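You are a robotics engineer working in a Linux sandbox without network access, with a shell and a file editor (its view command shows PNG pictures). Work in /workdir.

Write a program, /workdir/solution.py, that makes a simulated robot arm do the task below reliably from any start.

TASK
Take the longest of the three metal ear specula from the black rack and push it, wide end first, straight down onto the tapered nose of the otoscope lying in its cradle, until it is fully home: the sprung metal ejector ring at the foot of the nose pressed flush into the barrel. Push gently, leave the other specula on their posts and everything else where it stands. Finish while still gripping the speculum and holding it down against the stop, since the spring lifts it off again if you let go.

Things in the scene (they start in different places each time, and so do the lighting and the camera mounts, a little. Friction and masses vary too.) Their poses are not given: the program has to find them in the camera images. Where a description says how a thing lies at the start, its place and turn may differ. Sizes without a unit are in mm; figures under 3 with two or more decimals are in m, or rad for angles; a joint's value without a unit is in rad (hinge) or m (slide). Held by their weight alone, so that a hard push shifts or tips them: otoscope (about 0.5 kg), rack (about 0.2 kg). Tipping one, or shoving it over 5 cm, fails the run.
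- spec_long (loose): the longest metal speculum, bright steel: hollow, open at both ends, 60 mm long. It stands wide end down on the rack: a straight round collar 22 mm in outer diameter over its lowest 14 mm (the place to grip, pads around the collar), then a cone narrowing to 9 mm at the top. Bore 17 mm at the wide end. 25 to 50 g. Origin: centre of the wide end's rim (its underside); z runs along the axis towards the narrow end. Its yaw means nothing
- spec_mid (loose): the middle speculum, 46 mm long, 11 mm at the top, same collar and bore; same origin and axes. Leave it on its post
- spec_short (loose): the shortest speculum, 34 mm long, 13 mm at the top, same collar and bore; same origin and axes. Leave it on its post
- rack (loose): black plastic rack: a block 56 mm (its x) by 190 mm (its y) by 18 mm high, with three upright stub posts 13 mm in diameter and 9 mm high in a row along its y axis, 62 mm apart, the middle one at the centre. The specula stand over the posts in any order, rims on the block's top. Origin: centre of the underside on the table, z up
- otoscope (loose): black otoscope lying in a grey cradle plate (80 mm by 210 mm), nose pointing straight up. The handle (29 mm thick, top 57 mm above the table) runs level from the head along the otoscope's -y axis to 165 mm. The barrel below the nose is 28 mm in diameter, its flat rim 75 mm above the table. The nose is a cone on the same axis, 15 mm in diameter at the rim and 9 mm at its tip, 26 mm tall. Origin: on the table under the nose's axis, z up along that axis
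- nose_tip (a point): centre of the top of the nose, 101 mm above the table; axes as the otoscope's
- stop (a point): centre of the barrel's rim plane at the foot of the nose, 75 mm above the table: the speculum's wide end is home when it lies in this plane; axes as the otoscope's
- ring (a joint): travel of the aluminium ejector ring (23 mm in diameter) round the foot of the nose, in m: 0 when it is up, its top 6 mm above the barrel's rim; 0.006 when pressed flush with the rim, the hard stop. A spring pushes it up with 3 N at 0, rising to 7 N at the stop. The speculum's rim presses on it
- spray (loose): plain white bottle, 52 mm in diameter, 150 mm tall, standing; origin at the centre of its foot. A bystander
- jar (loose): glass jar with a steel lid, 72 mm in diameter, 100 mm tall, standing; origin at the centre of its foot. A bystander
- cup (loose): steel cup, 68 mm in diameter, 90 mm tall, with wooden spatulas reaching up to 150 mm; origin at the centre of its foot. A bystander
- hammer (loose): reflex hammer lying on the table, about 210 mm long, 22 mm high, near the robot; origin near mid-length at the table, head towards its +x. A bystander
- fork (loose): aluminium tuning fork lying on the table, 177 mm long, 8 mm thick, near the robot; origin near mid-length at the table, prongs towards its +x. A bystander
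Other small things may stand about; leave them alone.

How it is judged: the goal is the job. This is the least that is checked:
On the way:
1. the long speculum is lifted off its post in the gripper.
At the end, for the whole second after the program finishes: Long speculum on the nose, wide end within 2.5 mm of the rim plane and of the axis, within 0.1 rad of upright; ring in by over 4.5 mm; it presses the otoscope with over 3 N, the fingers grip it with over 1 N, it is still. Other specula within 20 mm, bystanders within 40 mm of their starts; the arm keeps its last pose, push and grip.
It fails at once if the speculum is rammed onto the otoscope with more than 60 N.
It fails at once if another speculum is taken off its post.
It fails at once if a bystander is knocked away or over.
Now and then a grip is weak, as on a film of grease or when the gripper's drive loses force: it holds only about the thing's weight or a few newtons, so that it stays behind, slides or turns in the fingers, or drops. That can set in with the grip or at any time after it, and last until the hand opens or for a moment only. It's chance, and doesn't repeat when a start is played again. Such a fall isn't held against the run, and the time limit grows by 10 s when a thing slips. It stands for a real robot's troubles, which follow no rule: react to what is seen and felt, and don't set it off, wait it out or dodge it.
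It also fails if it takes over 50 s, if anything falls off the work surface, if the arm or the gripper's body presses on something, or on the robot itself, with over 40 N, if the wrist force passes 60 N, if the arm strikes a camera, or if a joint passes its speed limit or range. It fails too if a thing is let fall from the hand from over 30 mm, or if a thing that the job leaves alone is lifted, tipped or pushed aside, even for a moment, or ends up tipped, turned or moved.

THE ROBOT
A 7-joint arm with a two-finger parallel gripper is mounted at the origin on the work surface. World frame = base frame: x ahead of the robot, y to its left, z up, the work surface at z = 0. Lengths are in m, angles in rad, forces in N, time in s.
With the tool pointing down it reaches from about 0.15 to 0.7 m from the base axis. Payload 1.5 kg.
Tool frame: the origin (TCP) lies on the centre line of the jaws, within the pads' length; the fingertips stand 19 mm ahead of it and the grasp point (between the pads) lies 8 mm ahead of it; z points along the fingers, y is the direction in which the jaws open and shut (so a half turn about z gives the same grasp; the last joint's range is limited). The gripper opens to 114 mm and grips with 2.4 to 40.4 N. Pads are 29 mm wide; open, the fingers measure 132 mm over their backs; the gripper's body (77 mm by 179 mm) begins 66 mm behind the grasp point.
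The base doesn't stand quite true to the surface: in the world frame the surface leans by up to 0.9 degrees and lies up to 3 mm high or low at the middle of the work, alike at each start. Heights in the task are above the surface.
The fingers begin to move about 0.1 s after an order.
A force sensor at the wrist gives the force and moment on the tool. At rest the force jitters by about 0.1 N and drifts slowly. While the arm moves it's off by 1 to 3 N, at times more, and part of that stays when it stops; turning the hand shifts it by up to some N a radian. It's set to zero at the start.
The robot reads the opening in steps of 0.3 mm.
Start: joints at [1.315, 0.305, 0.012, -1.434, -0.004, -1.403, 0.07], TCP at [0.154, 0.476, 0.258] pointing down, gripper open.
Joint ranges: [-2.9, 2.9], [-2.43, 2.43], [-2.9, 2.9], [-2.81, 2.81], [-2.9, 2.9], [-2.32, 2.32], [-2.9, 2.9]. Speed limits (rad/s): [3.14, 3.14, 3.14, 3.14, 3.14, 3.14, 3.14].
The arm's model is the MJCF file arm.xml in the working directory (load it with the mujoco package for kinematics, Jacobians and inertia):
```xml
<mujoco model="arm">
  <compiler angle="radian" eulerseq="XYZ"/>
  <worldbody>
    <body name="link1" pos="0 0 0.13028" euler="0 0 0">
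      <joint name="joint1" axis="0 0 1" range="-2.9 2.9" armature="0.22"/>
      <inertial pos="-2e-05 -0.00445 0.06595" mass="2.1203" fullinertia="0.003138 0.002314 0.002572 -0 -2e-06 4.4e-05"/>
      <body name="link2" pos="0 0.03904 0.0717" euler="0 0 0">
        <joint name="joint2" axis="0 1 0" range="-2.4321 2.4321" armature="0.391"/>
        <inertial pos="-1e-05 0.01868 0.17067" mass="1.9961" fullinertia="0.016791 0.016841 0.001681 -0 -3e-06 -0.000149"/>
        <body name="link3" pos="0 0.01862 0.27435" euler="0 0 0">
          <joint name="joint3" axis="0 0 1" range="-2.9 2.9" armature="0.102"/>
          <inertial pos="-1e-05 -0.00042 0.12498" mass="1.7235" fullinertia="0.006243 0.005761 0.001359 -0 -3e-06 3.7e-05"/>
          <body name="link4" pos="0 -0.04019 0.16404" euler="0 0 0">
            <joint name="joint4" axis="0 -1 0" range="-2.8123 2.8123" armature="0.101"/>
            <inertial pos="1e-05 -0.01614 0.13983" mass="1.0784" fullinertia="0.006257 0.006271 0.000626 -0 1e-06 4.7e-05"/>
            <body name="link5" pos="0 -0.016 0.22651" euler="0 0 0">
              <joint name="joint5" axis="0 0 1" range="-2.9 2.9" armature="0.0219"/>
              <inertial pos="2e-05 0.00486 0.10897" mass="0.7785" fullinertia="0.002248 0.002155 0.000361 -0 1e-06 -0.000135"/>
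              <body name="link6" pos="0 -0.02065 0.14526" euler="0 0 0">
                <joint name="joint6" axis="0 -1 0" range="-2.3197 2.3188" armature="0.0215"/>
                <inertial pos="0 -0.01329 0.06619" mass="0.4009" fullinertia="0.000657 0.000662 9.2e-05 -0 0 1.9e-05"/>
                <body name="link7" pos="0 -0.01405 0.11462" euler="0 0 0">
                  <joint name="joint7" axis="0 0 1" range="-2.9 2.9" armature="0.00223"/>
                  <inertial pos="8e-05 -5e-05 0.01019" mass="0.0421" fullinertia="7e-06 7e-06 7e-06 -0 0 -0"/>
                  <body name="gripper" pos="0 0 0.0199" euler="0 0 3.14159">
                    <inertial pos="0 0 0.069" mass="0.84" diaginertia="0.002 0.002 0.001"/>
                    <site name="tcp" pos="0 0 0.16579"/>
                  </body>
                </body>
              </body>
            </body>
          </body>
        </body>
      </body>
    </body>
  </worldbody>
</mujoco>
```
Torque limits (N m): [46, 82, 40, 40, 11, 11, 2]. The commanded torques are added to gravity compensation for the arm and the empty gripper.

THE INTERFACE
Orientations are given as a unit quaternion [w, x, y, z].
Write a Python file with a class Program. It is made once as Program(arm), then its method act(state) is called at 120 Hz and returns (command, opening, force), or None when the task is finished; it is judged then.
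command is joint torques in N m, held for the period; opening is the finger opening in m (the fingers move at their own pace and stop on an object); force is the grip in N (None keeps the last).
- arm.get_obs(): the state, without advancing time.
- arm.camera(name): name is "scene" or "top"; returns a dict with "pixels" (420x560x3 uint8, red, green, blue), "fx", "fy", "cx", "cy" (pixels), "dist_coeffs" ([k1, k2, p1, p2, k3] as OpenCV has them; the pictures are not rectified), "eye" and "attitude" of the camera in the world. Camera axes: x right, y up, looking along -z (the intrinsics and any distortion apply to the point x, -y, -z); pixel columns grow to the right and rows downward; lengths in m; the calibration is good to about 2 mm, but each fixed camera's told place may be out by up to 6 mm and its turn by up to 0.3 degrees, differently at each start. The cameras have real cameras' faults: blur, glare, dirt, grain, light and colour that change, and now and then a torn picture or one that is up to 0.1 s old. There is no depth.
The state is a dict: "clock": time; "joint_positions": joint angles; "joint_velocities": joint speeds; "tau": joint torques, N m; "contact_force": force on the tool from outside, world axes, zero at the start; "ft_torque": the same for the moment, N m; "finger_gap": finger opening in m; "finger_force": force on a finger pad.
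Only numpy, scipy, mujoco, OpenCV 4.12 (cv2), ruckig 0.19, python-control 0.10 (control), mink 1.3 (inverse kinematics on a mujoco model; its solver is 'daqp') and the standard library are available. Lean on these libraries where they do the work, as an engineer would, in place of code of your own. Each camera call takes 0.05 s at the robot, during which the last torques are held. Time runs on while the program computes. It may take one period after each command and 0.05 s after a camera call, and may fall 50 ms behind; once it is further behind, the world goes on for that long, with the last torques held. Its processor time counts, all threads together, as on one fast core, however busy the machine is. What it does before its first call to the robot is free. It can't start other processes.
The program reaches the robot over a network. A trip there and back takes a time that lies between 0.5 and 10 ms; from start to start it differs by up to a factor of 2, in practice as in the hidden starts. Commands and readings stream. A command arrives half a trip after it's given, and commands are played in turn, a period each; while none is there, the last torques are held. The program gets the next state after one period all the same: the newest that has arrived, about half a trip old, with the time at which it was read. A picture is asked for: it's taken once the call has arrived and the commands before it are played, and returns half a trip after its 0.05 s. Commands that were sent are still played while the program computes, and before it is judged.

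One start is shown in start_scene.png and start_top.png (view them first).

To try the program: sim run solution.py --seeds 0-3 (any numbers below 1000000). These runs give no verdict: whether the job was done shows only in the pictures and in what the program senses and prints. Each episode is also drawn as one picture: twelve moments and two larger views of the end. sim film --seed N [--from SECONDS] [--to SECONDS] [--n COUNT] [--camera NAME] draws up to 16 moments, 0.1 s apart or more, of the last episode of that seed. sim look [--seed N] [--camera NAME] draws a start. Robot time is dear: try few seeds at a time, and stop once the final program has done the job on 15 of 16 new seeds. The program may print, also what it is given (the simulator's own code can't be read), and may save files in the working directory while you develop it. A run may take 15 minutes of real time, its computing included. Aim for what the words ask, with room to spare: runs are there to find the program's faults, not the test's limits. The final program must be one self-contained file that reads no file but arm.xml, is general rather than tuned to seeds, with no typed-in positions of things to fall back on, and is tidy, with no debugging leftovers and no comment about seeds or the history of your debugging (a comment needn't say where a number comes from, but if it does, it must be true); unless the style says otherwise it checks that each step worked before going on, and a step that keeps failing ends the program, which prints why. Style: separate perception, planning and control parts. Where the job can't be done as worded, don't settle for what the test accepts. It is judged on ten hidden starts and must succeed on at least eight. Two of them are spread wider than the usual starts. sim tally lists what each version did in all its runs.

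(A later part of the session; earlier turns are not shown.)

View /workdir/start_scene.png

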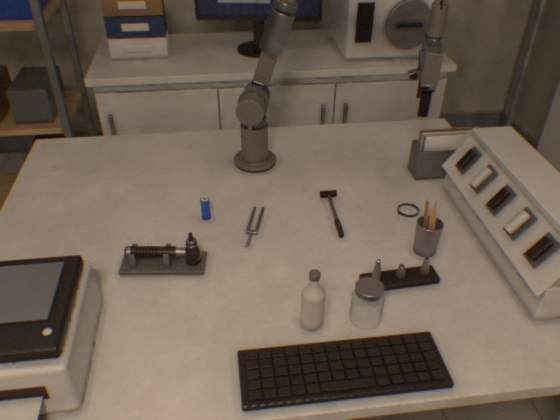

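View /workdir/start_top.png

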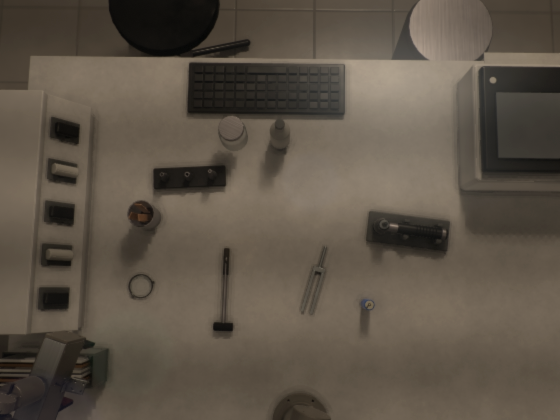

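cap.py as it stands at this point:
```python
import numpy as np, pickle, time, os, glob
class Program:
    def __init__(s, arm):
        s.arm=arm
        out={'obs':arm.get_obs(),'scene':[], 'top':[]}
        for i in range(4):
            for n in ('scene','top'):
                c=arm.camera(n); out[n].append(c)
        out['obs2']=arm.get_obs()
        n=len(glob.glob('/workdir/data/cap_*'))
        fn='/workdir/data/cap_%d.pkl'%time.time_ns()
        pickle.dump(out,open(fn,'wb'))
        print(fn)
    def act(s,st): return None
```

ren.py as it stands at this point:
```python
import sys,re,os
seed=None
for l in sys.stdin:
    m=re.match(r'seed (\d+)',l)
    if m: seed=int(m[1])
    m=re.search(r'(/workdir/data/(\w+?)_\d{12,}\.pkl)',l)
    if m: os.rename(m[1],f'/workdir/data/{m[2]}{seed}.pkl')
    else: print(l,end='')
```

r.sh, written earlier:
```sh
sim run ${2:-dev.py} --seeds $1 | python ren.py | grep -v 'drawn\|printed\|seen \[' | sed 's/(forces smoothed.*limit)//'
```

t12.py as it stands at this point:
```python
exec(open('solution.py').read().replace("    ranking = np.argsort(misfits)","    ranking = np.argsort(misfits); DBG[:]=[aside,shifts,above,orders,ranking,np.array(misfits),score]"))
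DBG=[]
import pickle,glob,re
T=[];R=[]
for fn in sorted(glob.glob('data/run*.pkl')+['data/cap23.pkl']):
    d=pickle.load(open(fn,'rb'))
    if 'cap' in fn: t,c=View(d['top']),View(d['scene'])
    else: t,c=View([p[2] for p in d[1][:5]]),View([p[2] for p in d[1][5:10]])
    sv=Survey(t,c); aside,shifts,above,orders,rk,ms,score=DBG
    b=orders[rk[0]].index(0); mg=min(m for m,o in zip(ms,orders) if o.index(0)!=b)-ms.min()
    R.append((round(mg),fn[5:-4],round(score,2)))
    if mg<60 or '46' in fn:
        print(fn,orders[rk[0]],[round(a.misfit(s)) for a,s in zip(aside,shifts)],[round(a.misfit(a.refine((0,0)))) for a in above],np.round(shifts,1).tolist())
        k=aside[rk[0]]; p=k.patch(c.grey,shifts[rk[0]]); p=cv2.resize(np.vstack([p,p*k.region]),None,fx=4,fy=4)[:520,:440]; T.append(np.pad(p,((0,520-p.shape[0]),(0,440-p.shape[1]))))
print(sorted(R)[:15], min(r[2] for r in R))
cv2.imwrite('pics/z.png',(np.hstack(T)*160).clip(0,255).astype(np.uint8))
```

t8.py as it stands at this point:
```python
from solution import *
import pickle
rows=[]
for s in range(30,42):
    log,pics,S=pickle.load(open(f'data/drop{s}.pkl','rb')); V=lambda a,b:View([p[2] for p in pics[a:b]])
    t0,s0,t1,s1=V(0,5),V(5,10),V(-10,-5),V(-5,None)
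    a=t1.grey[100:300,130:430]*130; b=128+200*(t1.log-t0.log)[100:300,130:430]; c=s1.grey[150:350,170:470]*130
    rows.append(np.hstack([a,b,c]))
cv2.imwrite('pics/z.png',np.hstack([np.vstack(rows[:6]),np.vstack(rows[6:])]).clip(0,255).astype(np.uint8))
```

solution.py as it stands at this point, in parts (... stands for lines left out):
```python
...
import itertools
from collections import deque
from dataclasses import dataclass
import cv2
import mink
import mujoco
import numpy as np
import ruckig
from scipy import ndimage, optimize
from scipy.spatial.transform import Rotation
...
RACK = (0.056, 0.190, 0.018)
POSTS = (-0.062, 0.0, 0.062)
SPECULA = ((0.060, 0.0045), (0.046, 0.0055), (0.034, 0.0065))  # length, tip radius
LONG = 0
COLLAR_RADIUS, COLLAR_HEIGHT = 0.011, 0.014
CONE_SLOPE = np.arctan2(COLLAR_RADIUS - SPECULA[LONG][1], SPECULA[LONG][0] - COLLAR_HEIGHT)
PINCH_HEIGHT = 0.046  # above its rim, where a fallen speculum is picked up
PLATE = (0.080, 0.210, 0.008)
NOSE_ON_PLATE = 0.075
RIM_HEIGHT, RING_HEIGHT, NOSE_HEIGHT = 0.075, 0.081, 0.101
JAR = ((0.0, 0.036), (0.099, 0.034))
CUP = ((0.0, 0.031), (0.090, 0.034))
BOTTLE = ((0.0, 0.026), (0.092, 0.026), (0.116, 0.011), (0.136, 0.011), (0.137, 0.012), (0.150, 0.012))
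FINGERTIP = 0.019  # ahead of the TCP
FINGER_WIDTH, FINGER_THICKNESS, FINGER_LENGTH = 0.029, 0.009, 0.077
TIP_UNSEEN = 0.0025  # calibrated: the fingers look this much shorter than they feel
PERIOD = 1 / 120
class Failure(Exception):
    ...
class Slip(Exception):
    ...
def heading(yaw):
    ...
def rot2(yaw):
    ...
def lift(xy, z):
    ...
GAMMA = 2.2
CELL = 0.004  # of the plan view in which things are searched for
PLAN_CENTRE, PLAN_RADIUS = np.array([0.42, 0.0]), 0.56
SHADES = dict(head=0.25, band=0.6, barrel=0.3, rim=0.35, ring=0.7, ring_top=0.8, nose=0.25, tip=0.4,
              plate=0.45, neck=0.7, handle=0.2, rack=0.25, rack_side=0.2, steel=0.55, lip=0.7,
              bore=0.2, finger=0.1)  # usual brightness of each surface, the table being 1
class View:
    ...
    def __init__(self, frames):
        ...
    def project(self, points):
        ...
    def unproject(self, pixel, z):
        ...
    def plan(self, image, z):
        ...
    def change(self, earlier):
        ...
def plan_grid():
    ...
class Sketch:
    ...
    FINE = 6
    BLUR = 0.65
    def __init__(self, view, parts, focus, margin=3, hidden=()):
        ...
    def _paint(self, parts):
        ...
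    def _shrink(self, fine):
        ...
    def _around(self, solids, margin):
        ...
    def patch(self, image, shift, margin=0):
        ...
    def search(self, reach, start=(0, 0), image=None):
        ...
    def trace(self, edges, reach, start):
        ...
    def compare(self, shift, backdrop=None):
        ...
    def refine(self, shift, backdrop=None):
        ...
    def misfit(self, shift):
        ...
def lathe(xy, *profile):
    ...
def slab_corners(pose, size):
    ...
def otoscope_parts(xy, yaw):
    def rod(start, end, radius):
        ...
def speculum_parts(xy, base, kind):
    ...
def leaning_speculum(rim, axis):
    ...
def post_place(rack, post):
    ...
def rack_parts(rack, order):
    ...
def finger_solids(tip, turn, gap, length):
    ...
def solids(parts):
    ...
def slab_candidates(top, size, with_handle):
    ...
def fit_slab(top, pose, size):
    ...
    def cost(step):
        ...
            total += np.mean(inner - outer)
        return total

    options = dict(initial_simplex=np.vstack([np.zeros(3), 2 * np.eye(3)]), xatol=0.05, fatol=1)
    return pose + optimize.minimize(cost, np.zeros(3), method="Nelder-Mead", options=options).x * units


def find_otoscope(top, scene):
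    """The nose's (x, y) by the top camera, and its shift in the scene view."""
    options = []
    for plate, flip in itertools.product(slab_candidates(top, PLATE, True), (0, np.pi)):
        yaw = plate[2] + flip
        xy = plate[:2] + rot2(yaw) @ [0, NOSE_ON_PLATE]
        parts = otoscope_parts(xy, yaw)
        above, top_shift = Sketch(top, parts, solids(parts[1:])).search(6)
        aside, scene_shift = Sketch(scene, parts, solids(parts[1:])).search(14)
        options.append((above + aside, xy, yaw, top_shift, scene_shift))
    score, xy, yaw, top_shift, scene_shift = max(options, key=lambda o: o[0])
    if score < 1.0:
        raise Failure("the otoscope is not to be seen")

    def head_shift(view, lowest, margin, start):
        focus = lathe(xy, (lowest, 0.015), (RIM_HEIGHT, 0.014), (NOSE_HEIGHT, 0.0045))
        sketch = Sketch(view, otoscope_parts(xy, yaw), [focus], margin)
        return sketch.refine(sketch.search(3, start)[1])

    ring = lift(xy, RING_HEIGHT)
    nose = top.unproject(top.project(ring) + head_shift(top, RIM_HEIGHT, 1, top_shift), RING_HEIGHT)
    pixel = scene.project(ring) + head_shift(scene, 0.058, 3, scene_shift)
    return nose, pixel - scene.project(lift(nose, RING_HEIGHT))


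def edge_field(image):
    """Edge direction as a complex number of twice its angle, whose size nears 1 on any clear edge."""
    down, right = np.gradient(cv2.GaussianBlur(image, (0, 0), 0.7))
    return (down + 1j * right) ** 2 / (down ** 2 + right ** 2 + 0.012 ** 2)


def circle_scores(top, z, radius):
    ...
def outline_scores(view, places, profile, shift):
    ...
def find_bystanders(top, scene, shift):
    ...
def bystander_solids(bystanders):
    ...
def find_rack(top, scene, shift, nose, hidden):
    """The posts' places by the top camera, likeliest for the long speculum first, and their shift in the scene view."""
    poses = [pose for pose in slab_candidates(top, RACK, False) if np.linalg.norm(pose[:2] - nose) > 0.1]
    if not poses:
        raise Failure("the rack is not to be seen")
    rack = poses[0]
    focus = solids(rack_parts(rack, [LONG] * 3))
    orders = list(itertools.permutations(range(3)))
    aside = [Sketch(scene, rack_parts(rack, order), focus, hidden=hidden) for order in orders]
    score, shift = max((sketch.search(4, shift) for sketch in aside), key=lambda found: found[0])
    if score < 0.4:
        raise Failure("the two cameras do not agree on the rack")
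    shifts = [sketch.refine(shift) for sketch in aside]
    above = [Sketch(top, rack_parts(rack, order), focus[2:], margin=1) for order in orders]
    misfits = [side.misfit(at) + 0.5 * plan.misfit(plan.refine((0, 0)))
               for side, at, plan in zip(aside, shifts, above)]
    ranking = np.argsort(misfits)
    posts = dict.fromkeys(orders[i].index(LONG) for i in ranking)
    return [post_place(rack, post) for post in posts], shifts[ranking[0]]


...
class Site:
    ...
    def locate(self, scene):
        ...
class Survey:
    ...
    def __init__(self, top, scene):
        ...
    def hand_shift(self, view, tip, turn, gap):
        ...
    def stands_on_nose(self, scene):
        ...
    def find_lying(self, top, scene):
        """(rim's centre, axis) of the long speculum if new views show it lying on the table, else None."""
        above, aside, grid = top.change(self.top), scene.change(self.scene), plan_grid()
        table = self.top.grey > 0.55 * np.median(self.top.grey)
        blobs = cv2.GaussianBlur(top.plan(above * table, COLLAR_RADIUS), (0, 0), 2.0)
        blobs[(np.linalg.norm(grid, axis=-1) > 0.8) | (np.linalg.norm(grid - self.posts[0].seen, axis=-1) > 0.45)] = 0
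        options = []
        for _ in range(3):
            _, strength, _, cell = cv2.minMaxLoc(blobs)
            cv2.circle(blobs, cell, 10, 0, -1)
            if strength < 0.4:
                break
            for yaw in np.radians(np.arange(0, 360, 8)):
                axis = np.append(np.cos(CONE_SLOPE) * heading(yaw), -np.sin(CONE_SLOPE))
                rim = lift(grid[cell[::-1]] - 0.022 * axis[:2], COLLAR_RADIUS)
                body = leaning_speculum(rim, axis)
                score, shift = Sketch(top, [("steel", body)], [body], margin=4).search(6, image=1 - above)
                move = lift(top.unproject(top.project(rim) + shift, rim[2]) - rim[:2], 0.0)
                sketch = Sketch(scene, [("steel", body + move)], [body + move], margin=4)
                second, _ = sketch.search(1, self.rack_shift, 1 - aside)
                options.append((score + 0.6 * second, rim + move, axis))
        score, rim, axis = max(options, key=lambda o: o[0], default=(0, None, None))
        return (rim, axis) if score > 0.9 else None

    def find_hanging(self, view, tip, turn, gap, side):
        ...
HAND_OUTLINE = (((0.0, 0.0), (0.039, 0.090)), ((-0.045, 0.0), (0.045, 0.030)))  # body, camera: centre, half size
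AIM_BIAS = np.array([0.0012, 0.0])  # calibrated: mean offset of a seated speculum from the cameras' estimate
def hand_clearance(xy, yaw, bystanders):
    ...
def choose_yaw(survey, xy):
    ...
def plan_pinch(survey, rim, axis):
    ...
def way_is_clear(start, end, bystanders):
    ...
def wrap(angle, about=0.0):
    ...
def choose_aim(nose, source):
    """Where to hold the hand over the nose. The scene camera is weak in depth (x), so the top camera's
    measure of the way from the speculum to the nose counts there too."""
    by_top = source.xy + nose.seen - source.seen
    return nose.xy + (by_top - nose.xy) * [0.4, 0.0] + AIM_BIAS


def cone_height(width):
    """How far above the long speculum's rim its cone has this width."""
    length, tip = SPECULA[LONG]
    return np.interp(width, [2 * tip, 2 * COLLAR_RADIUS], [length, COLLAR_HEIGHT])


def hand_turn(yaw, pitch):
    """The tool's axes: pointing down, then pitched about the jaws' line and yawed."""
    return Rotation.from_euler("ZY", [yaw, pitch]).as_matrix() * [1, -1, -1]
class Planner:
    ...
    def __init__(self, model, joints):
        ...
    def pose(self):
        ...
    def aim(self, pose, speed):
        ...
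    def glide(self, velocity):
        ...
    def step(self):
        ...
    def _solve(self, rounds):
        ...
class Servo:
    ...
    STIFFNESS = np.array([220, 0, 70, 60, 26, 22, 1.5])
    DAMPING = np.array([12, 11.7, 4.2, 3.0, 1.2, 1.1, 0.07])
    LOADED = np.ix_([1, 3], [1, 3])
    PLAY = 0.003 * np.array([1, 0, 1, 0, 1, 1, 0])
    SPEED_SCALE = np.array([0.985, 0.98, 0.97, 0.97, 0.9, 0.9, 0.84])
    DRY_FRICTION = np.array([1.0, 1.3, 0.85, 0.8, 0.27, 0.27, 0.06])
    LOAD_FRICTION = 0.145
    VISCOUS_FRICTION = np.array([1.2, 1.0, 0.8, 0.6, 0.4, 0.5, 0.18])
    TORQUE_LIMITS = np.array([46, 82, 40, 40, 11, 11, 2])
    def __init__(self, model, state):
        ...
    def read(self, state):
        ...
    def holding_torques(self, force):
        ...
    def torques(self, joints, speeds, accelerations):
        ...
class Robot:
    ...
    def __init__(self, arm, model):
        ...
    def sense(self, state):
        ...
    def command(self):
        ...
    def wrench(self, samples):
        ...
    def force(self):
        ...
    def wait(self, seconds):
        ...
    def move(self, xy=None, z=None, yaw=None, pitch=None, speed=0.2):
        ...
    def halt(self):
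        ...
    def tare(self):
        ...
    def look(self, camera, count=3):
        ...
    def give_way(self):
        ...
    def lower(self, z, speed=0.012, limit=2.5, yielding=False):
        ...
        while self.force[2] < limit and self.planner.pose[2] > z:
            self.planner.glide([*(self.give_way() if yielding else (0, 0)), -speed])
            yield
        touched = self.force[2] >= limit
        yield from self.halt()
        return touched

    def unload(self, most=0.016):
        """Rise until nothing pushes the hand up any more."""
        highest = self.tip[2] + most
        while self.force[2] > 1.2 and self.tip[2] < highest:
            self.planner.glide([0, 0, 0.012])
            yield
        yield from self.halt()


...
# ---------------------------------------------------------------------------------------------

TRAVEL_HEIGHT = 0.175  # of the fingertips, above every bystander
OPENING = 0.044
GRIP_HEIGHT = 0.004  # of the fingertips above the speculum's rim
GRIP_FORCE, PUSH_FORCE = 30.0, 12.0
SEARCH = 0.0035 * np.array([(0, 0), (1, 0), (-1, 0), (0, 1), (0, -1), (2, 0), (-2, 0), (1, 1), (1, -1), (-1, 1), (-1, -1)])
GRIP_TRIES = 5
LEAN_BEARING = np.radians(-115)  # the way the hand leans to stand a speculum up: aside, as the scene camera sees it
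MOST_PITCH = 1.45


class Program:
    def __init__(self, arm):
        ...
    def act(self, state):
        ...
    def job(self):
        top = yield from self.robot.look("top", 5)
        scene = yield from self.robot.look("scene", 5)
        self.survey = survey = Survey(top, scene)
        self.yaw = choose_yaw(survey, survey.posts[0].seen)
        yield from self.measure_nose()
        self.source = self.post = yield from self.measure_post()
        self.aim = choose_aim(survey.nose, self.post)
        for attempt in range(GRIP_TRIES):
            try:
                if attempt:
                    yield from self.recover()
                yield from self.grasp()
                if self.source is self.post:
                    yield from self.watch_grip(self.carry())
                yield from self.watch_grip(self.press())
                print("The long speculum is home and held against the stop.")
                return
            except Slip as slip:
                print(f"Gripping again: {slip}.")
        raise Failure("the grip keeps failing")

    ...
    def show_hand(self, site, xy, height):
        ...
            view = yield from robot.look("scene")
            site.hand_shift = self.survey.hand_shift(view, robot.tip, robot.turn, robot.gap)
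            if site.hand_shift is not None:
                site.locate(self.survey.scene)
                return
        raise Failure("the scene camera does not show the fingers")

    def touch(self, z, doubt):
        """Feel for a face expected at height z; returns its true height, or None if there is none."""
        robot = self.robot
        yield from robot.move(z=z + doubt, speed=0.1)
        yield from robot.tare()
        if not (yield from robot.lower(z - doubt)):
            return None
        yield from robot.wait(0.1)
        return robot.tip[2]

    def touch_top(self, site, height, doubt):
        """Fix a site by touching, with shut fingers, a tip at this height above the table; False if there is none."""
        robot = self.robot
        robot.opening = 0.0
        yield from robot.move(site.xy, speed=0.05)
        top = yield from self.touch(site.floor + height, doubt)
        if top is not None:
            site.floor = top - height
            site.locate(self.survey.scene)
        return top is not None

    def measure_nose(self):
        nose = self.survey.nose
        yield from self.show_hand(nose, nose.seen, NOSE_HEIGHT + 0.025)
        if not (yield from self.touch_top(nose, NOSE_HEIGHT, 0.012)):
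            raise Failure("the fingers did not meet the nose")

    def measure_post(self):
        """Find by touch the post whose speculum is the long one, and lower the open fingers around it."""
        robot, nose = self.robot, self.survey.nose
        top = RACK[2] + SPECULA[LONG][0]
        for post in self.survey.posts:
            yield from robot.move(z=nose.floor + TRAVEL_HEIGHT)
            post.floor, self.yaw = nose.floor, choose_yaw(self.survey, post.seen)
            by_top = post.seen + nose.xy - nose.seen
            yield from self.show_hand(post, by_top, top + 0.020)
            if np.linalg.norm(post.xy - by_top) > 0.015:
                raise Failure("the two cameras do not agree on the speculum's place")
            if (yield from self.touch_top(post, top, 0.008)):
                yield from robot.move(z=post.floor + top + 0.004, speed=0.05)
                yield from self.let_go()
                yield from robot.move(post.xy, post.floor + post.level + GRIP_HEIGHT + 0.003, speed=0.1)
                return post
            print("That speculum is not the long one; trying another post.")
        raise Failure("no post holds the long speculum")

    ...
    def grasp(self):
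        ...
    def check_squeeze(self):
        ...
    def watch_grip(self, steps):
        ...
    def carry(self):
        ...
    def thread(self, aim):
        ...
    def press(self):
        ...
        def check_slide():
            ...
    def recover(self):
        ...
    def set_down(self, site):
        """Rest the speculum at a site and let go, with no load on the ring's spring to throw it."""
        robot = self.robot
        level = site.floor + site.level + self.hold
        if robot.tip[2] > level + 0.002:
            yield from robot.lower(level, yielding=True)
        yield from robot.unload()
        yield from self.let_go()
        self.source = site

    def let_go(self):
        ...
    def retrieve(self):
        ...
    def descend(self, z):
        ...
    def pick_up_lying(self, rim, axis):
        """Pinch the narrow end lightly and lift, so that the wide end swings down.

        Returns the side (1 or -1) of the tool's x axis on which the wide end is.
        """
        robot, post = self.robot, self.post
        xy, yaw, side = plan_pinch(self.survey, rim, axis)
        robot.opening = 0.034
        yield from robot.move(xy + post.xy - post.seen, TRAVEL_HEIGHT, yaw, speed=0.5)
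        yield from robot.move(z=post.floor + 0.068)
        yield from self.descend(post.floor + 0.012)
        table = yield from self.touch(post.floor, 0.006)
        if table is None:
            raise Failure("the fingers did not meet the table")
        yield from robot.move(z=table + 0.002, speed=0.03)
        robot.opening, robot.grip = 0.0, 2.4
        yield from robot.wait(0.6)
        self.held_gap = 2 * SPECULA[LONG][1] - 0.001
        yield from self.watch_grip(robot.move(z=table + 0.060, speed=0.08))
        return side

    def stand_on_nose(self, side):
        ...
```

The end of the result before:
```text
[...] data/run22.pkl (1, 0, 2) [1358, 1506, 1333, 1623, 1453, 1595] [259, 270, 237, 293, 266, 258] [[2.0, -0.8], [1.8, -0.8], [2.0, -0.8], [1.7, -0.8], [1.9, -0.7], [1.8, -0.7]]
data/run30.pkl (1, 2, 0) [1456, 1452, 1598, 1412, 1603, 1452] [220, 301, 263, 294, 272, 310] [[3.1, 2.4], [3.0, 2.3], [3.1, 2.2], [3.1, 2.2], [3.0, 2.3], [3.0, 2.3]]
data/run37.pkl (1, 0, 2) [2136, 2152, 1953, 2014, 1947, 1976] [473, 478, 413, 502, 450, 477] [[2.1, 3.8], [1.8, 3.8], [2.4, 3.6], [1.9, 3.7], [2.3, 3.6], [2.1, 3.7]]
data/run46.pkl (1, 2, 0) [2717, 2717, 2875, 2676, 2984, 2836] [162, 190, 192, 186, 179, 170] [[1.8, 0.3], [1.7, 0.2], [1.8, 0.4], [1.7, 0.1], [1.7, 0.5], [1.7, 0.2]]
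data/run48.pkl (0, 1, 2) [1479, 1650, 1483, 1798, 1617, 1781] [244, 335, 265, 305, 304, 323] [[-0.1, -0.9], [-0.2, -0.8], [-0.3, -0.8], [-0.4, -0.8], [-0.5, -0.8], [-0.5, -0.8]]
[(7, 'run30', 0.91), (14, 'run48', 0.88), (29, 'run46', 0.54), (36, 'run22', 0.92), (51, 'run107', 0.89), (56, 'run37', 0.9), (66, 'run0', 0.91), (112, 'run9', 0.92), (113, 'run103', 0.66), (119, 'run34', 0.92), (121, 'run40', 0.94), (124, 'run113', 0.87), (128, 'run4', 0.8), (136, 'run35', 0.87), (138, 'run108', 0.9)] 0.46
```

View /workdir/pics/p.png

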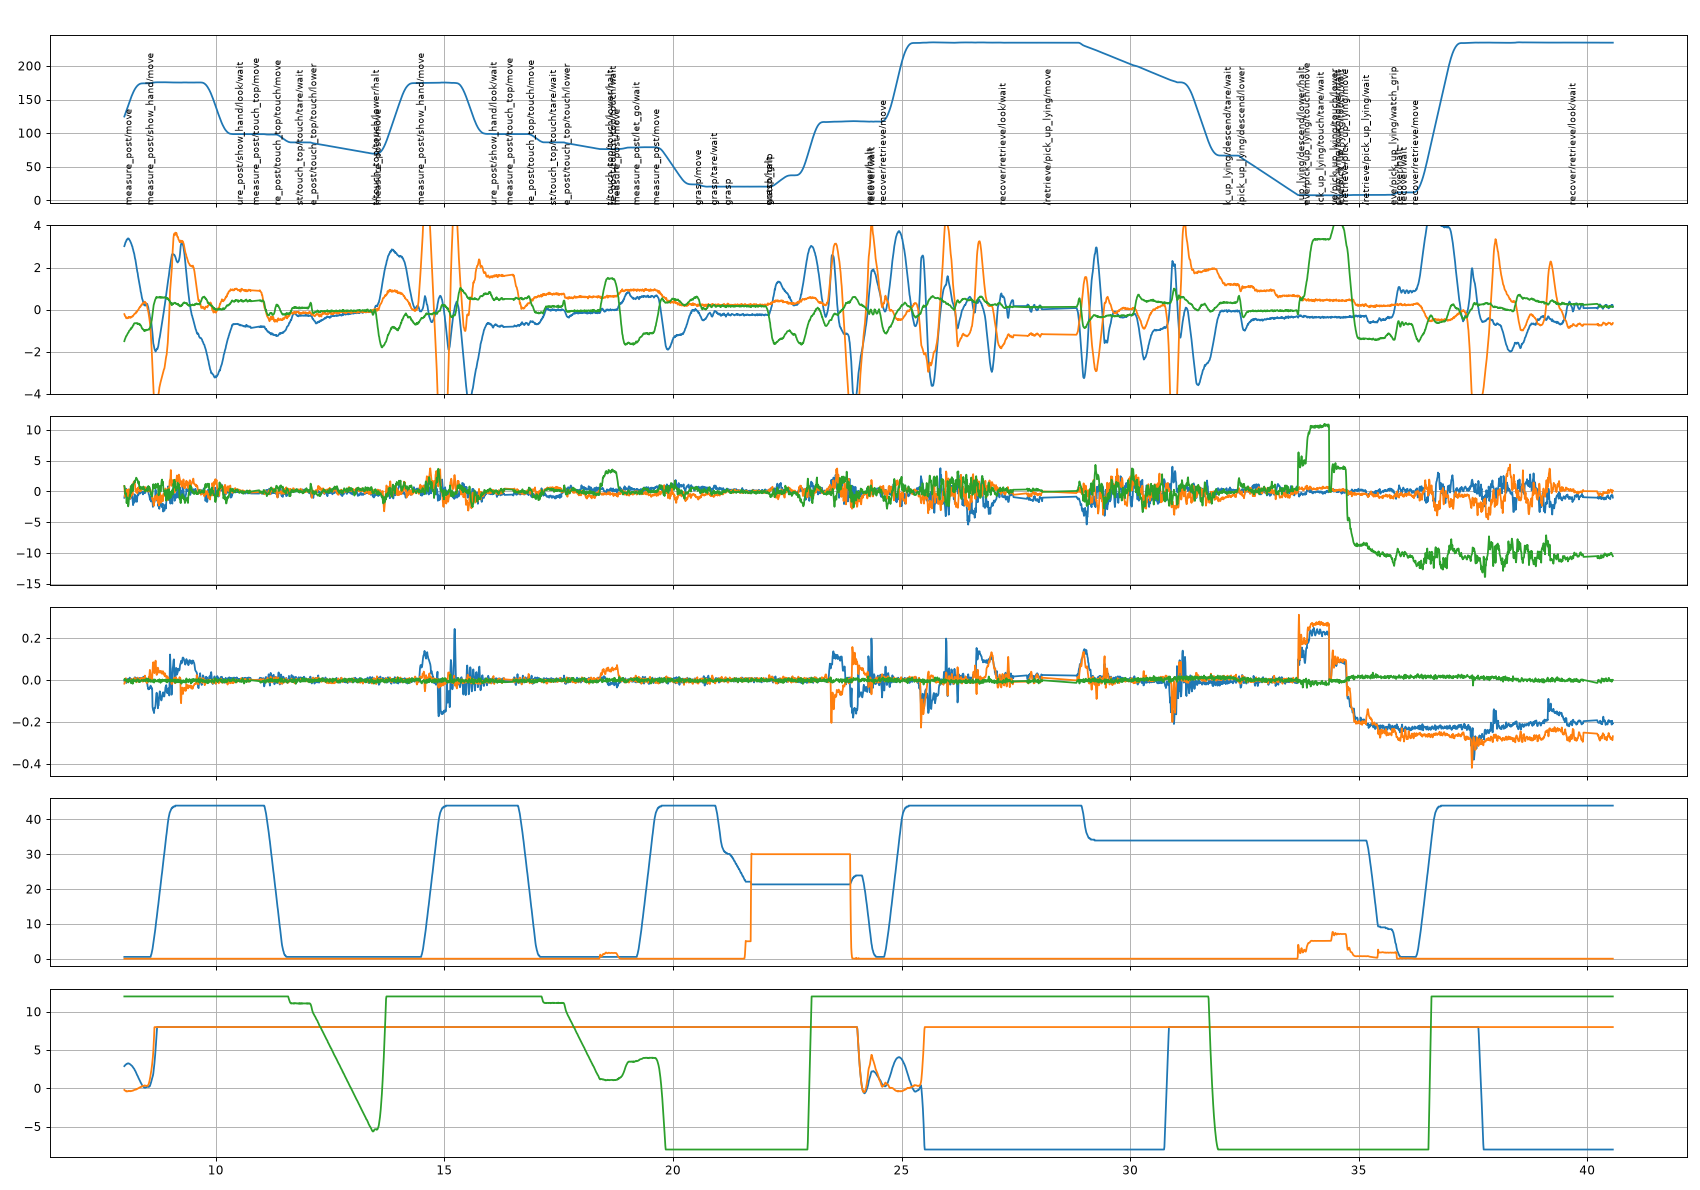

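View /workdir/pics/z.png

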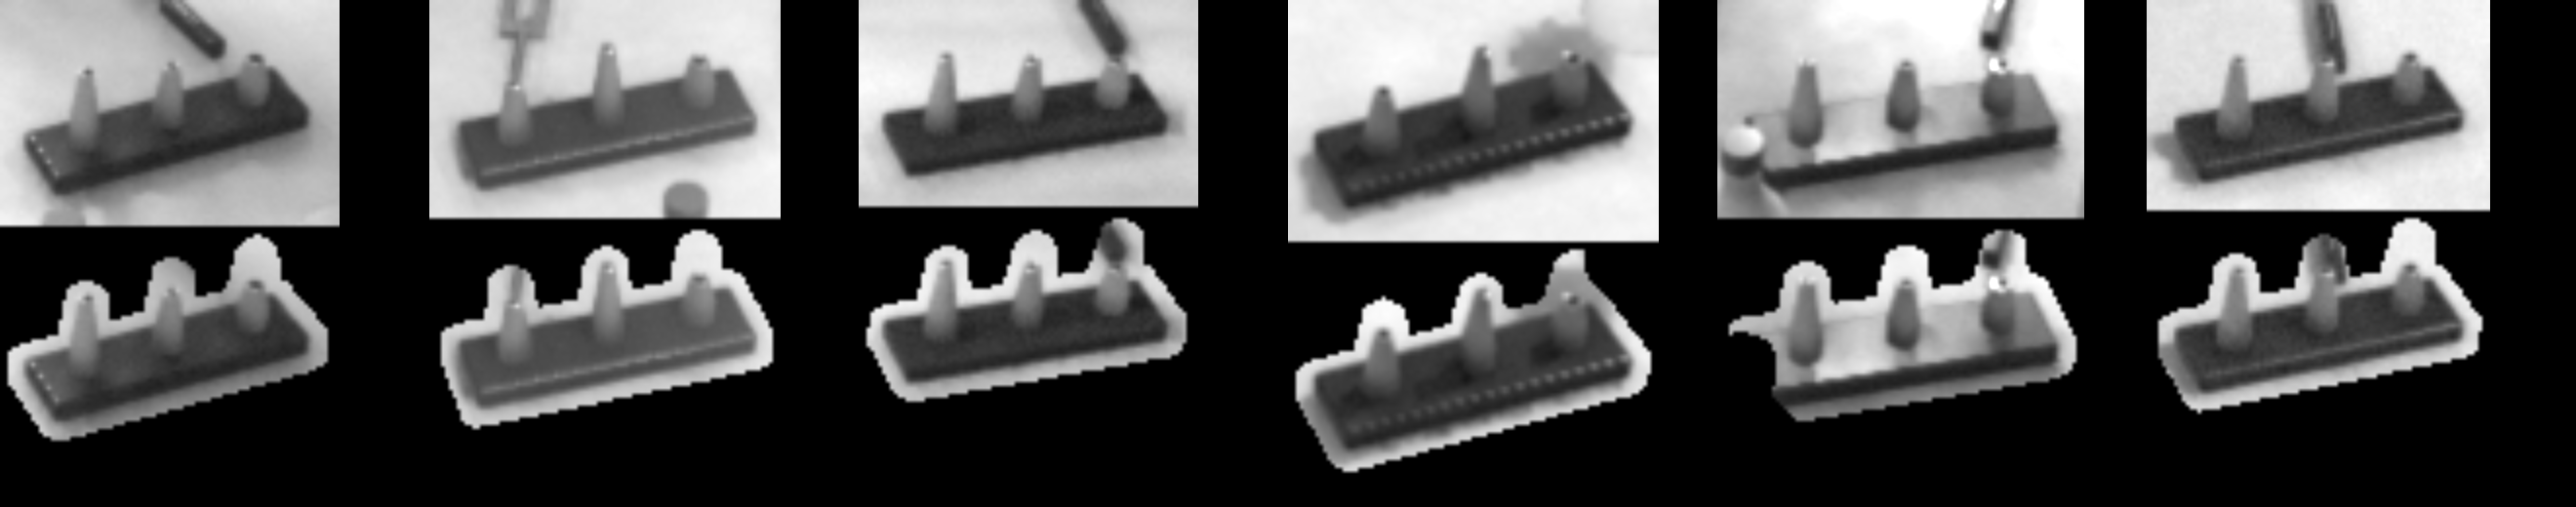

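```bash
cd /workdir; python - <<'E'
s=open('solution.py').read()
def rep(a,b):
    global s
    assert a in s,a
    s=s.replace(a,b)
def between(a,b,new):
    global s
    i=s.index(a); j=s.index(b,i); s=s[:i]+new+s[j:]
between("    poses = [pose for pose in slab_candidates(top, RACK","    shifts = [sketch.refine",'''    options = []
    for pose in slab_candidates(top, RACK, False):
        if np.linalg.norm(pose[:2] - nose) > 0.1:
            parts = rack_parts(pose, [MIDDLE] * 3)
            above, _ = Sketch(top, parts, solids(parts)).search(1)
            aside, at = Sketch(scene, parts, solids(parts), hidden=hidden).search(3, shift)
            options.append((above + aside, pose, at))
    score, rack, shift = max(options, key=lambda o: o[0], default=(0, None, None))
    if score < 0.9:
        raise Failure("the rack is not to be seen")
    focus = solids(rack_parts(rack, [LONG] * 3))
    orders = list(itertools.permutations(range(3)))
    aside = [Sketch(scene, rack_parts(rack, order), focus, hidden=hidden) for order in orders]
''')
rep("LONG = 0\n","LONG, MIDDLE = 0, 1\n")
rep("+ 0.5 * plan.misfit","+ 2 * plan.misfit")
between("SEARCH = ","GRIP_TRIES",'''# Places to try over the nose; kept so close together that the speculum cannot slide down outside it.
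SEARCH = 0.0045 * np.array([(0, 0), (1, 0), (-1, 0), (0, 1), (0, -1), (0.7, 0.7), (0.7, -0.7), (-0.7, 0.7), (-0.7, -0.7)])
''')
between("        yield from self.descend(post.floor + 0.012)","        yield from robot.move(z=table + 0.002",'''        yield from self.descend(post.floor + 0.015)
        touched = yield from robot.lower(post.floor - 0.006)
        table = robot.tip[2]
        if not touched or table > post.floor + 0.005:
            raise Failure("the fingers did not meet the table beside the fallen speculum")
''')
between("    def touch(self","    def measure_nose",'''    def touch_top(self, site, height, doubt):
        """Fix a site by touching, with shut fingers, a tip at this height above the table; False if there is none."""
        robot = self.robot
        robot.opening = 0.0
        yield from robot.move(site.xy, speed=0.05)
        yield from robot.move(z=site.floor + height + doubt, speed=0.1)
        yield from robot.tare()
        if not (yield from robot.lower(site.floor + height - doubt)):
            return False
        yield from robot.wait(0.1)
        site.floor = robot.tip[2] - height
        site.locate(self.survey.scene)
        return True

''')
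rep('''        yield from robot.unload()
''','''        if site is self.survey.nose:
            if robot.tip[2] - self.hold > site.floor + NOSE_HEIGHT - 0.005:
                raise Failure("the speculum is not far enough onto the nose to be let go")
            yield from robot.unload()
''')
rep('''    def unload(self, most=0.016):
        """Rise until nothing pushes the hand up any more."""
        highest = self.tip[2] + most''','''    def unload(self):
        """Rise a little, until nothing pushes the hand up any more."""
        highest = self.tip[2] + 0.012''')
rep('''def cone_height(width):
    """How far above the long speculum's rim its cone has this width."""
    length, tip = SPECULA[LONG]
    return np.interp(width,''','''def cone_height(gap):
    """How far above the long speculum's rim the fingers hold its cone, given their gap (the pads give a little)."""
    length, tip = SPECULA[LONG]
    return np.interp(gap + 0.001,''')
rep("by_top) > 0.015","by_top) > 0.012")
open('solution.py','w').write(s)
E
sim run cap.py --seeds 200-259 | python ren.py | grep -c ran
cat > t13.py <<'E'
src=open('solution.py').read()
src=src.replace("    ranking = np.argsort(misfits)","    ranking = np.argsort(misfits); DBG.update(orders=orders,ms=np.array(misfits),rack=sorted([o[0] for o in options])[::-1]+[0])")
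src=src.replace("    if score < 1.0:","    DBG['oto']=sorted([o[0] for o in options])[::-1]\n    if score < 1.0:")
exec(src); DBG={}
import pickle,glob,re
R=[];T=[]
for fn in sorted(glob.glob('data/cap2??.pkl'))+sorted(glob.glob('data/run*.pkl')):
    d=pickle.load(open(fn,'rb'))
    if 'cap' in fn: t,c=View(d['top']),View(d['scene'])
    else: t,c=View([p[2] for p in d[1][:5]]),View([p[2] for p in d[1][5:10]])
    try: sv=Survey(t,c); y=choose_yaw(sv,sv.posts[0].seen)
    except Failure as e: print(fn,e,DBG['oto'][:2],DBG['rack'][:2]); continue
    ms,orders=DBG['ms'],DBG['orders']; b=orders[ms.argmin()].index(0); mg=min(m for m,o in zip(ms,orders) if o.index(0)!=b)-ms.min()
    ns=sv.nose.pixel-c.project(lift(sv.nose.seen,.081))
    R.append((fn[5:-4],mg,DBG['oto'][0],DBG['oto'][0]-DBG['oto'][1],DBG['rack'][0],DBG['rack'][0]-DBG['rack'][1],-abs(ns-sv.rack_shift).max(),hand_clearance(sv.posts[0].seen,y,sv.bystanders),-np.linalg.norm(sv.nose.seen),-abs(ns).max()))
    if 'cap' in fn:
        im=cv2.cvtColor((c.grey*140).clip(0,255).astype(np.uint8),cv2.COLOR_GRAY2BGR)
        for xy,pr in sv.bystanders: cv2.polylines(im,[cv2.convexHull((c.project(lathe(xy,*pr))+ns).round().astype(np.int32))],True,(255,0,0))
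        for st,h in ((sv.nose,.04),(sv.posts[0],.08)): cv2.circle(im,tuple((c.project(lift(st.seen,st.level+h))+ns).round().astype(int)),2,(0,0,255),-1)
        T.append(im[165:325,130:490])
for i,n in enumerate('id_margin oto oto_margin rack rack_margin shiftdiff clear reach shift'.split()):
    print(n,[(r[0],round(float(r[i+1]),3)) for r in sorted(R,key=lambda r:r[i+1])[:5]])
while len(T)%5: T.append(T[0]*0)
cv2.imwrite('pics/z.png',np.vstack([np.hstack(T[i:i+5]) for i in range(0,len(T),5)]))
E
python t13.py
```

View /workdir/pics/z.png

```text
60
id_margin [('cap210', 7.073), ('run46', 10.749), ('cap245', 42.22), ('run48', 44.676), ('run22', 68.7)]
oto [('cap211', 1.332), ('run42', 1.34), ('cap252', 1.362), ('run113', 1.371), ('cap256', 1.372)]
oto_margin [('cap256', 0.053), ('cap245', 0.058), ('cap211', 0.11), ('run41', 0.191), ('run111', 0.193)]
rack [('run45', 1.291), ('run46', 1.397), ('run103', 1.475), ('cap204', 1.512), ('run0', 1.586)]
rack_margin [('run45', 0.163), ('run46', 0.292), ('run103', 0.368), ('run0', 0.459), ('cap236', 0.509)]
shiftdiff [('cap207', -2.737), ('cap222', -2.454), ('cap259', -2.307), ('run37', -2.279), ('cap219', -2.164)]
clear [('cap257', 0.005), ('cap259', 0.012), ('cap254', 0.019), ('cap207', 0.024), ('run32', 0.025)]
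reach [('cap224', -0.709), ('run12', -0.701), ('run14', -0.701), ('run43', -0.693), ('cap235', -0.689)]
shift [('run103', -7.694), ('run110', -7.609), ('run109', -7.416), ('run105', -5.976), ('run114', -5.815)]
```

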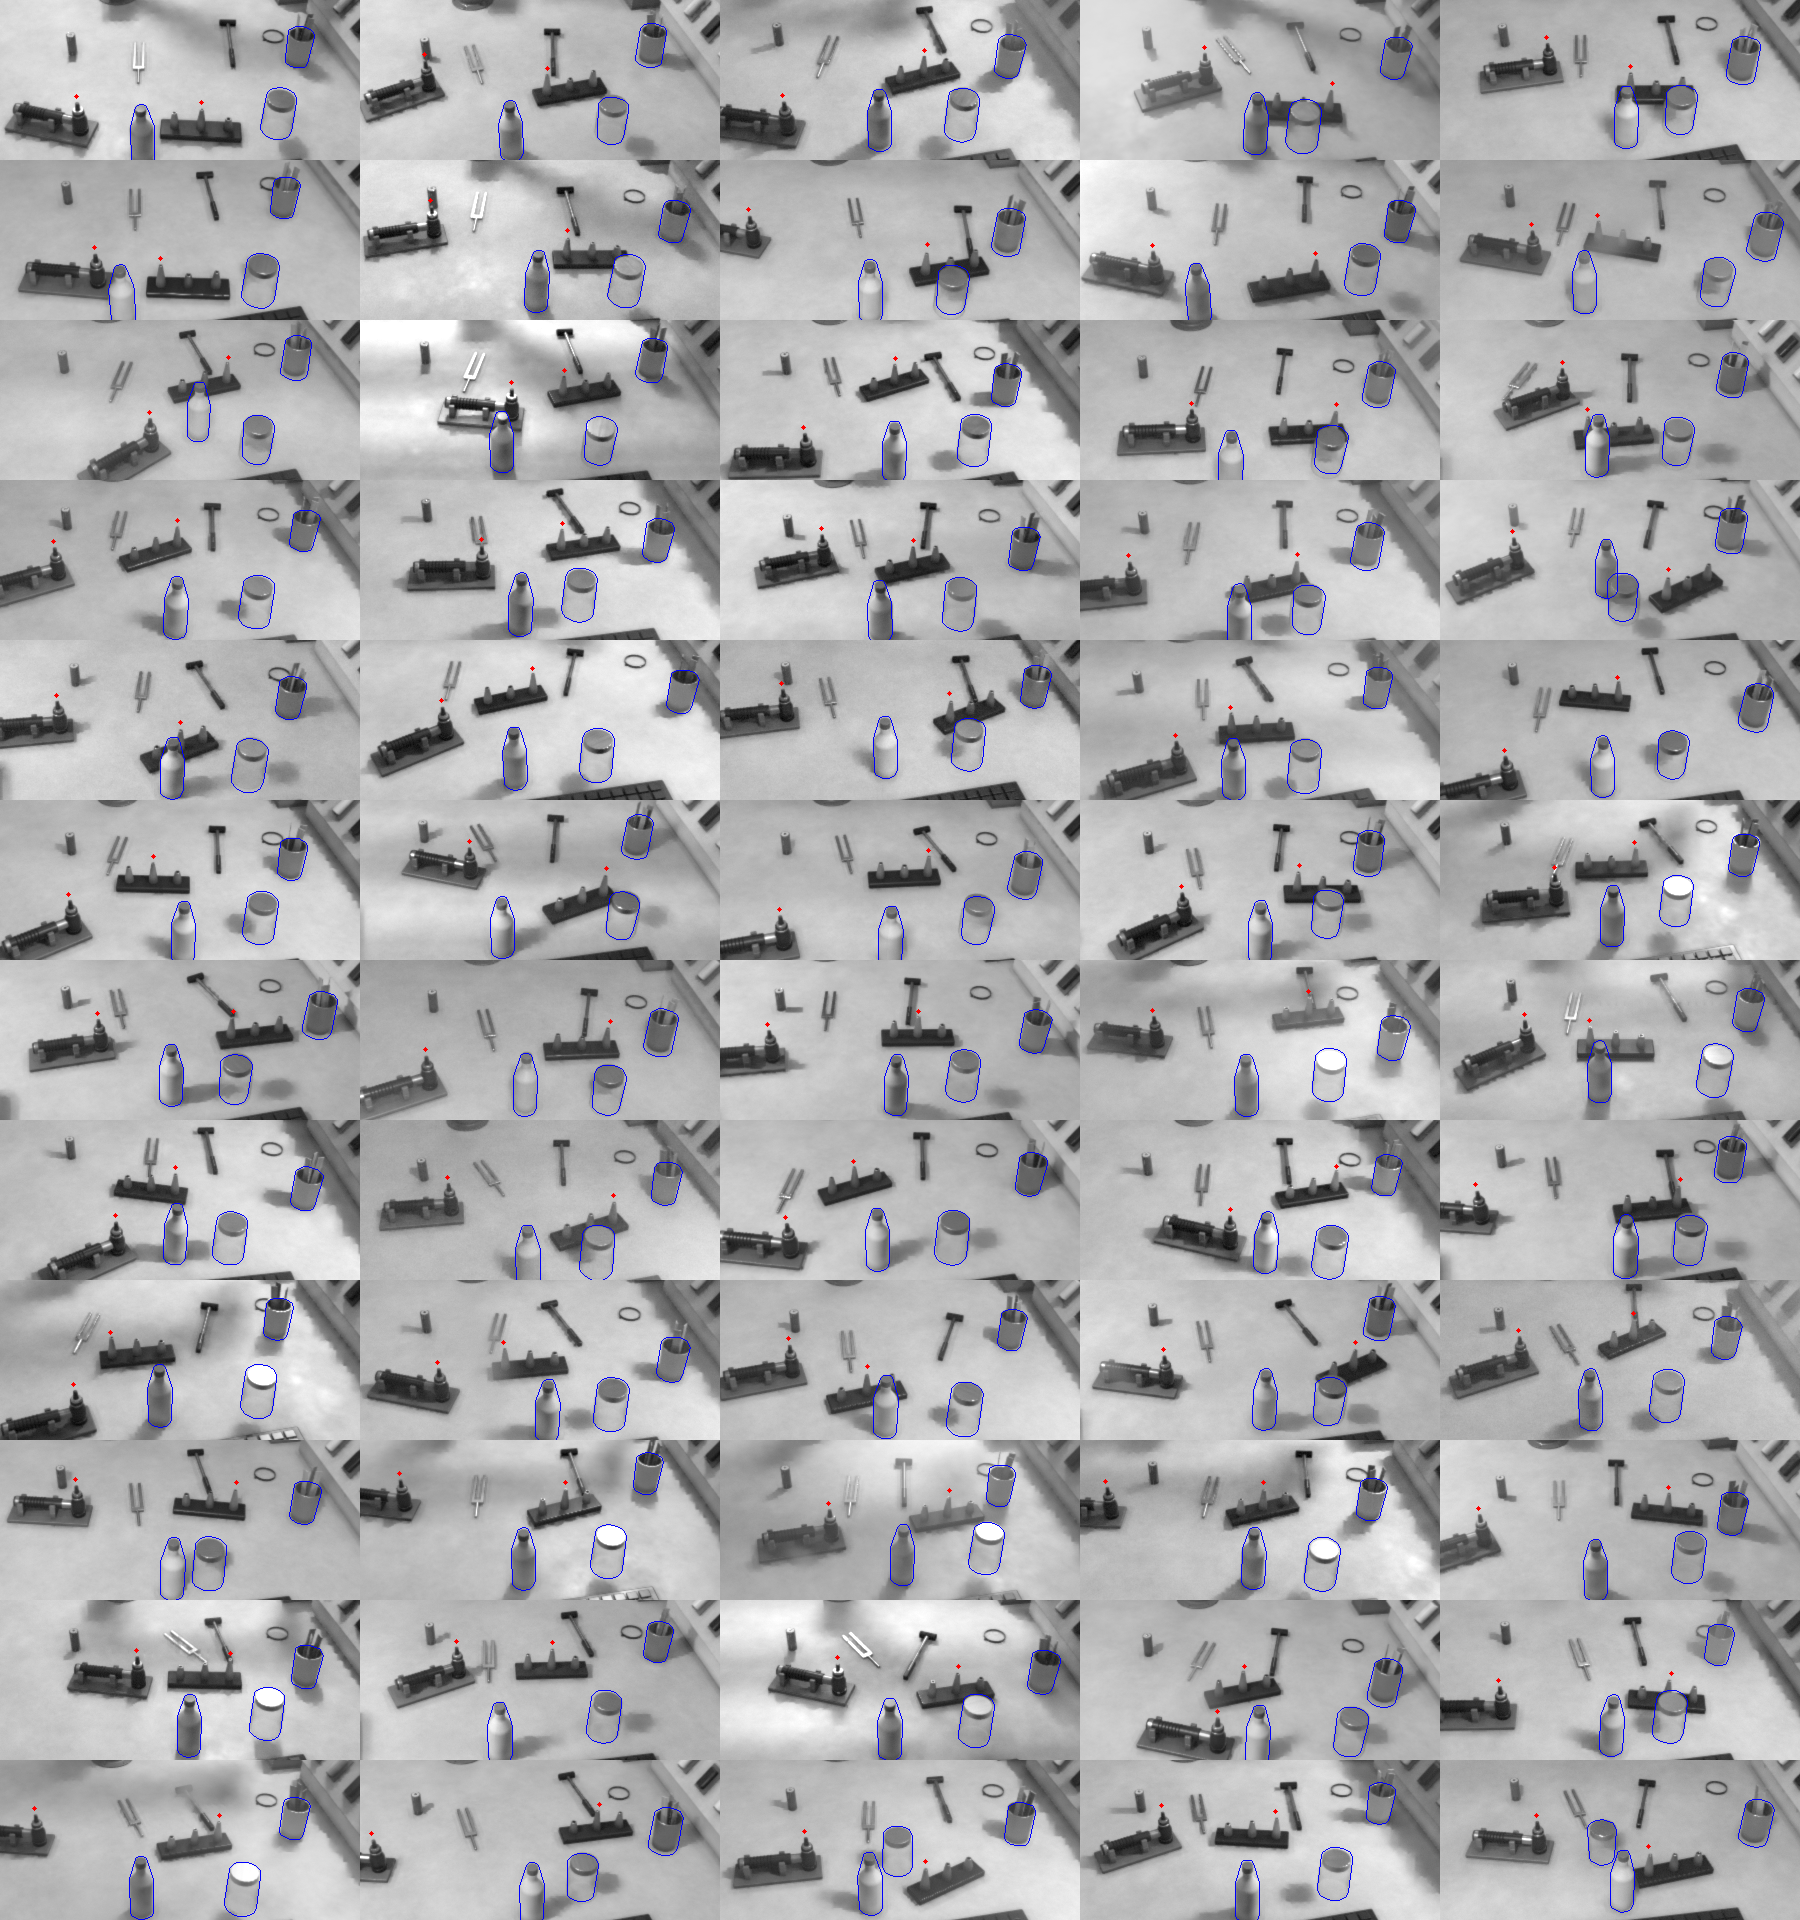

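```bash
cd /workdir; python - <<'E'
s=open('solution.py').read()
i=s.index("def find_otoscope"); j=s.index("def edge_field")
s=s[:i]+'''def find_otoscope(top, scene):
    """The nose's (x, y) by the top camera, and its shift in the scene view."""
    options = []
    for plate, flip in itertools.product(slab_candidates(top, PLATE, True), (0, np.pi)):
        xy = plate[:2] + rot2(plate[2] + flip) @ [0, NOSE_ON_PLATE]
        parts = otoscope_parts(xy, plate[2] + flip)
        score, heads = 0, []
        for view, reach, lowest, margin in ((top, 6, RIM_HEIGHT, 1), (scene, 14, 0.058, 3)):
            whole, shift = Sketch(view, parts, solids(parts[1:])).search(reach)
            head = Sketch(view, parts, [lathe(xy, (lowest, 0.015), (RIM_HEIGHT, 0.014), (NOSE_HEIGHT, 0.0045))], margin)
            detail, shift = head.search(3, shift)
            score += (whole + detail) / 4
            heads.append((head, shift))
        options.append((score, lift(xy, RING_HEIGHT), heads))
    score, ring, heads = max(options, key=lambda o: o[0])
    if score < 0.5:
        raise Failure("the otoscope is not to be seen")
    top_shift, scene_shift = (head.refine(shift) for head, shift in heads)
    nose = top.unproject(top.project(ring) + top_shift, RING_HEIGHT)
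    return nose, scene.project(ring) + scene_shift - scene.project(lift(nose, RING_HEIGHT))


'''+s[j:]
s=s.replace("hidden=hidden).search(3, shift)","hidden=hidden).search(4, shift)")
open('solution.py','w').write(s)
E
sed -i 's/if score < 1.0:/if score < 0.5:/g; s/src.replace("    if score < 0.5:"/src.replace("    if score < 0.5:"/' t13.py; python t13.py; for s in 257 259 254 224 207 206 210 219; do bash r.sh $s & done; wait
```

```text
id_margin [('run46', 6.687), ('cap210', 7.073), ('cap245', 42.22), ('run48', 44.676), ('run22', 68.7)]
oto [('cap235', 0.695), ('cap252', 0.702), ('cap245', 0.708), ('run113', 0.713), ('cap203', 0.724)]
oto_margin [('cap245', 0.007), ('cap235', 0.031), ('cap256', 0.074), ('cap238', 0.088), ('cap221', 0.091)]
rack [('run45', 1.329), ('run46', 1.407), ('run103', 1.477), ('cap204', 1.512), ('run0', 1.586)]
rack_margin [('run45', 0.201), ('run46', 0.301), ('run103', 0.37), ('run0', 0.459), ('cap236', 0.486)]
shiftdiff [('cap207', -2.737), ('cap222', -2.454), ('cap259', -2.307), ('run37', -2.279), ('cap219', -2.164)]
clear [('cap257', 0.005), ('cap259', 0.012), ('cap254', 0.019), ('cap207', 0.024), ('run32', 0.025)]
reach [('cap224', -0.709), ('run12', -0.701), ('run14', -0.701), ('run43', -0.693), ('cap235', -0.689)]
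shift [('run103', -7.694), ('run110', -7.609), ('run109', -7.416), ('run105', -5.976), ('run114', -5.815)]
seed 259: ran (25.67 s, 0.99 s of it while the program computed)
  peaks : {'wrist_N': 13.65, 'joint_speed': 0.44}
    The long speculum is home and held against the stop.
    yaw -0.1 clear 0.012 end [ 1.4 -0.3  4. ] dz -0.2 aim [2.6 0. ] F [-1.3  0.3 12.2] gap 21.3
1 run
seed 210: ran (25.28 s, 0.96 s of it while the program computed)
  peaks : {'wrist_N': 13.69, 'joint_speed': 0.44}
    The long speculum is home and held against the stop.
    yaw -0.35 clear 0.069 end [ 0.8 -0.5  4. ] dz -0.2 aim [0.9 0. ] F [-0.8 -0.  11.6] gap 21.1
1 run
seed 207: ran (25.98 s, 1.0 s of it while the program computed)
  peaks : {'wrist_N': 13.79, 'joint_speed': 0.49}
    The long speculum is home and held against the stop.
    yaw -0.3 clear 0.032 end [2.  0.2 4. ] dz -0.1 aim [1.9 0. ] F [-0.6  0.7 12. ] gap 20.8
1 run
seed 257: ran (25.77 s, 1.02 s of it while the program computed)
  peaks : {'wrist_N': 13.63, 'joint_speed': 0.44}
    The long speculum is home and held against the stop.
    yaw -0.38 clear 0.005 end [1.8 0.1 4. ] dz -0.2 aim [1.8 0. ] F [-0.6  0.3 11.9] gap 20.8
1 run
seed 206: ran (25.33 s, 0.96 s of it while the program computed)
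  peaks : {'wrist_N': 13.82, 'joint_speed': 0.49}
    The long speculum is home and held against the stop.
    yaw -0.3 clear 0.044 end [ 4.3 -0.4  4. ] dz -0.2 aim [3.6 0. ] F [-0.8  0.5 12.3] gap 20.8
1 run
seed 254: ran (26.07 s, 1.1 s of it while the program computed)
  peaks : {'wrist_N': 13.51, 'joint_speed': 0.44}
    The long speculum is home and held against the stop.
    yaw -0.37 clear 0.019 end [1.7 0.1 3.9] dz -0.3 aim [2.1 0. ] F [-0.9  0.1 11.7] gap 20.8
1 run
seed 224: ran (27.17 s, 1.05 s of it while the program computed)
  peaks : {'wrist_N': 13.39, 'joint_speed': 0.6}
    Gripping again: the fingers do not squeeze.
    The long speculum is home and held against the stop.
    yaw -0.21 clear 0.162 end [ 0.8 -0.2  4. ] dz -0.2 aim [1. 0.] F [-1.   0.4 11.7] gap 20.8
1 run
seed 219: ran (28.12 s, 0.9 s of it while the program computed)
  peaks : {'wrist_N': 13.81, 'joint_speed': 0.45}
    Gripping again: the fingers do not squeeze.
    The long speculum is home and held against the stop.
    yaw -1.02 clear 0.026 end [3.  0.1 3.9] dz -0.3 aim [3.1 0. ] F [-1.2 -0.  12. ] gap 20.8
1 run
```

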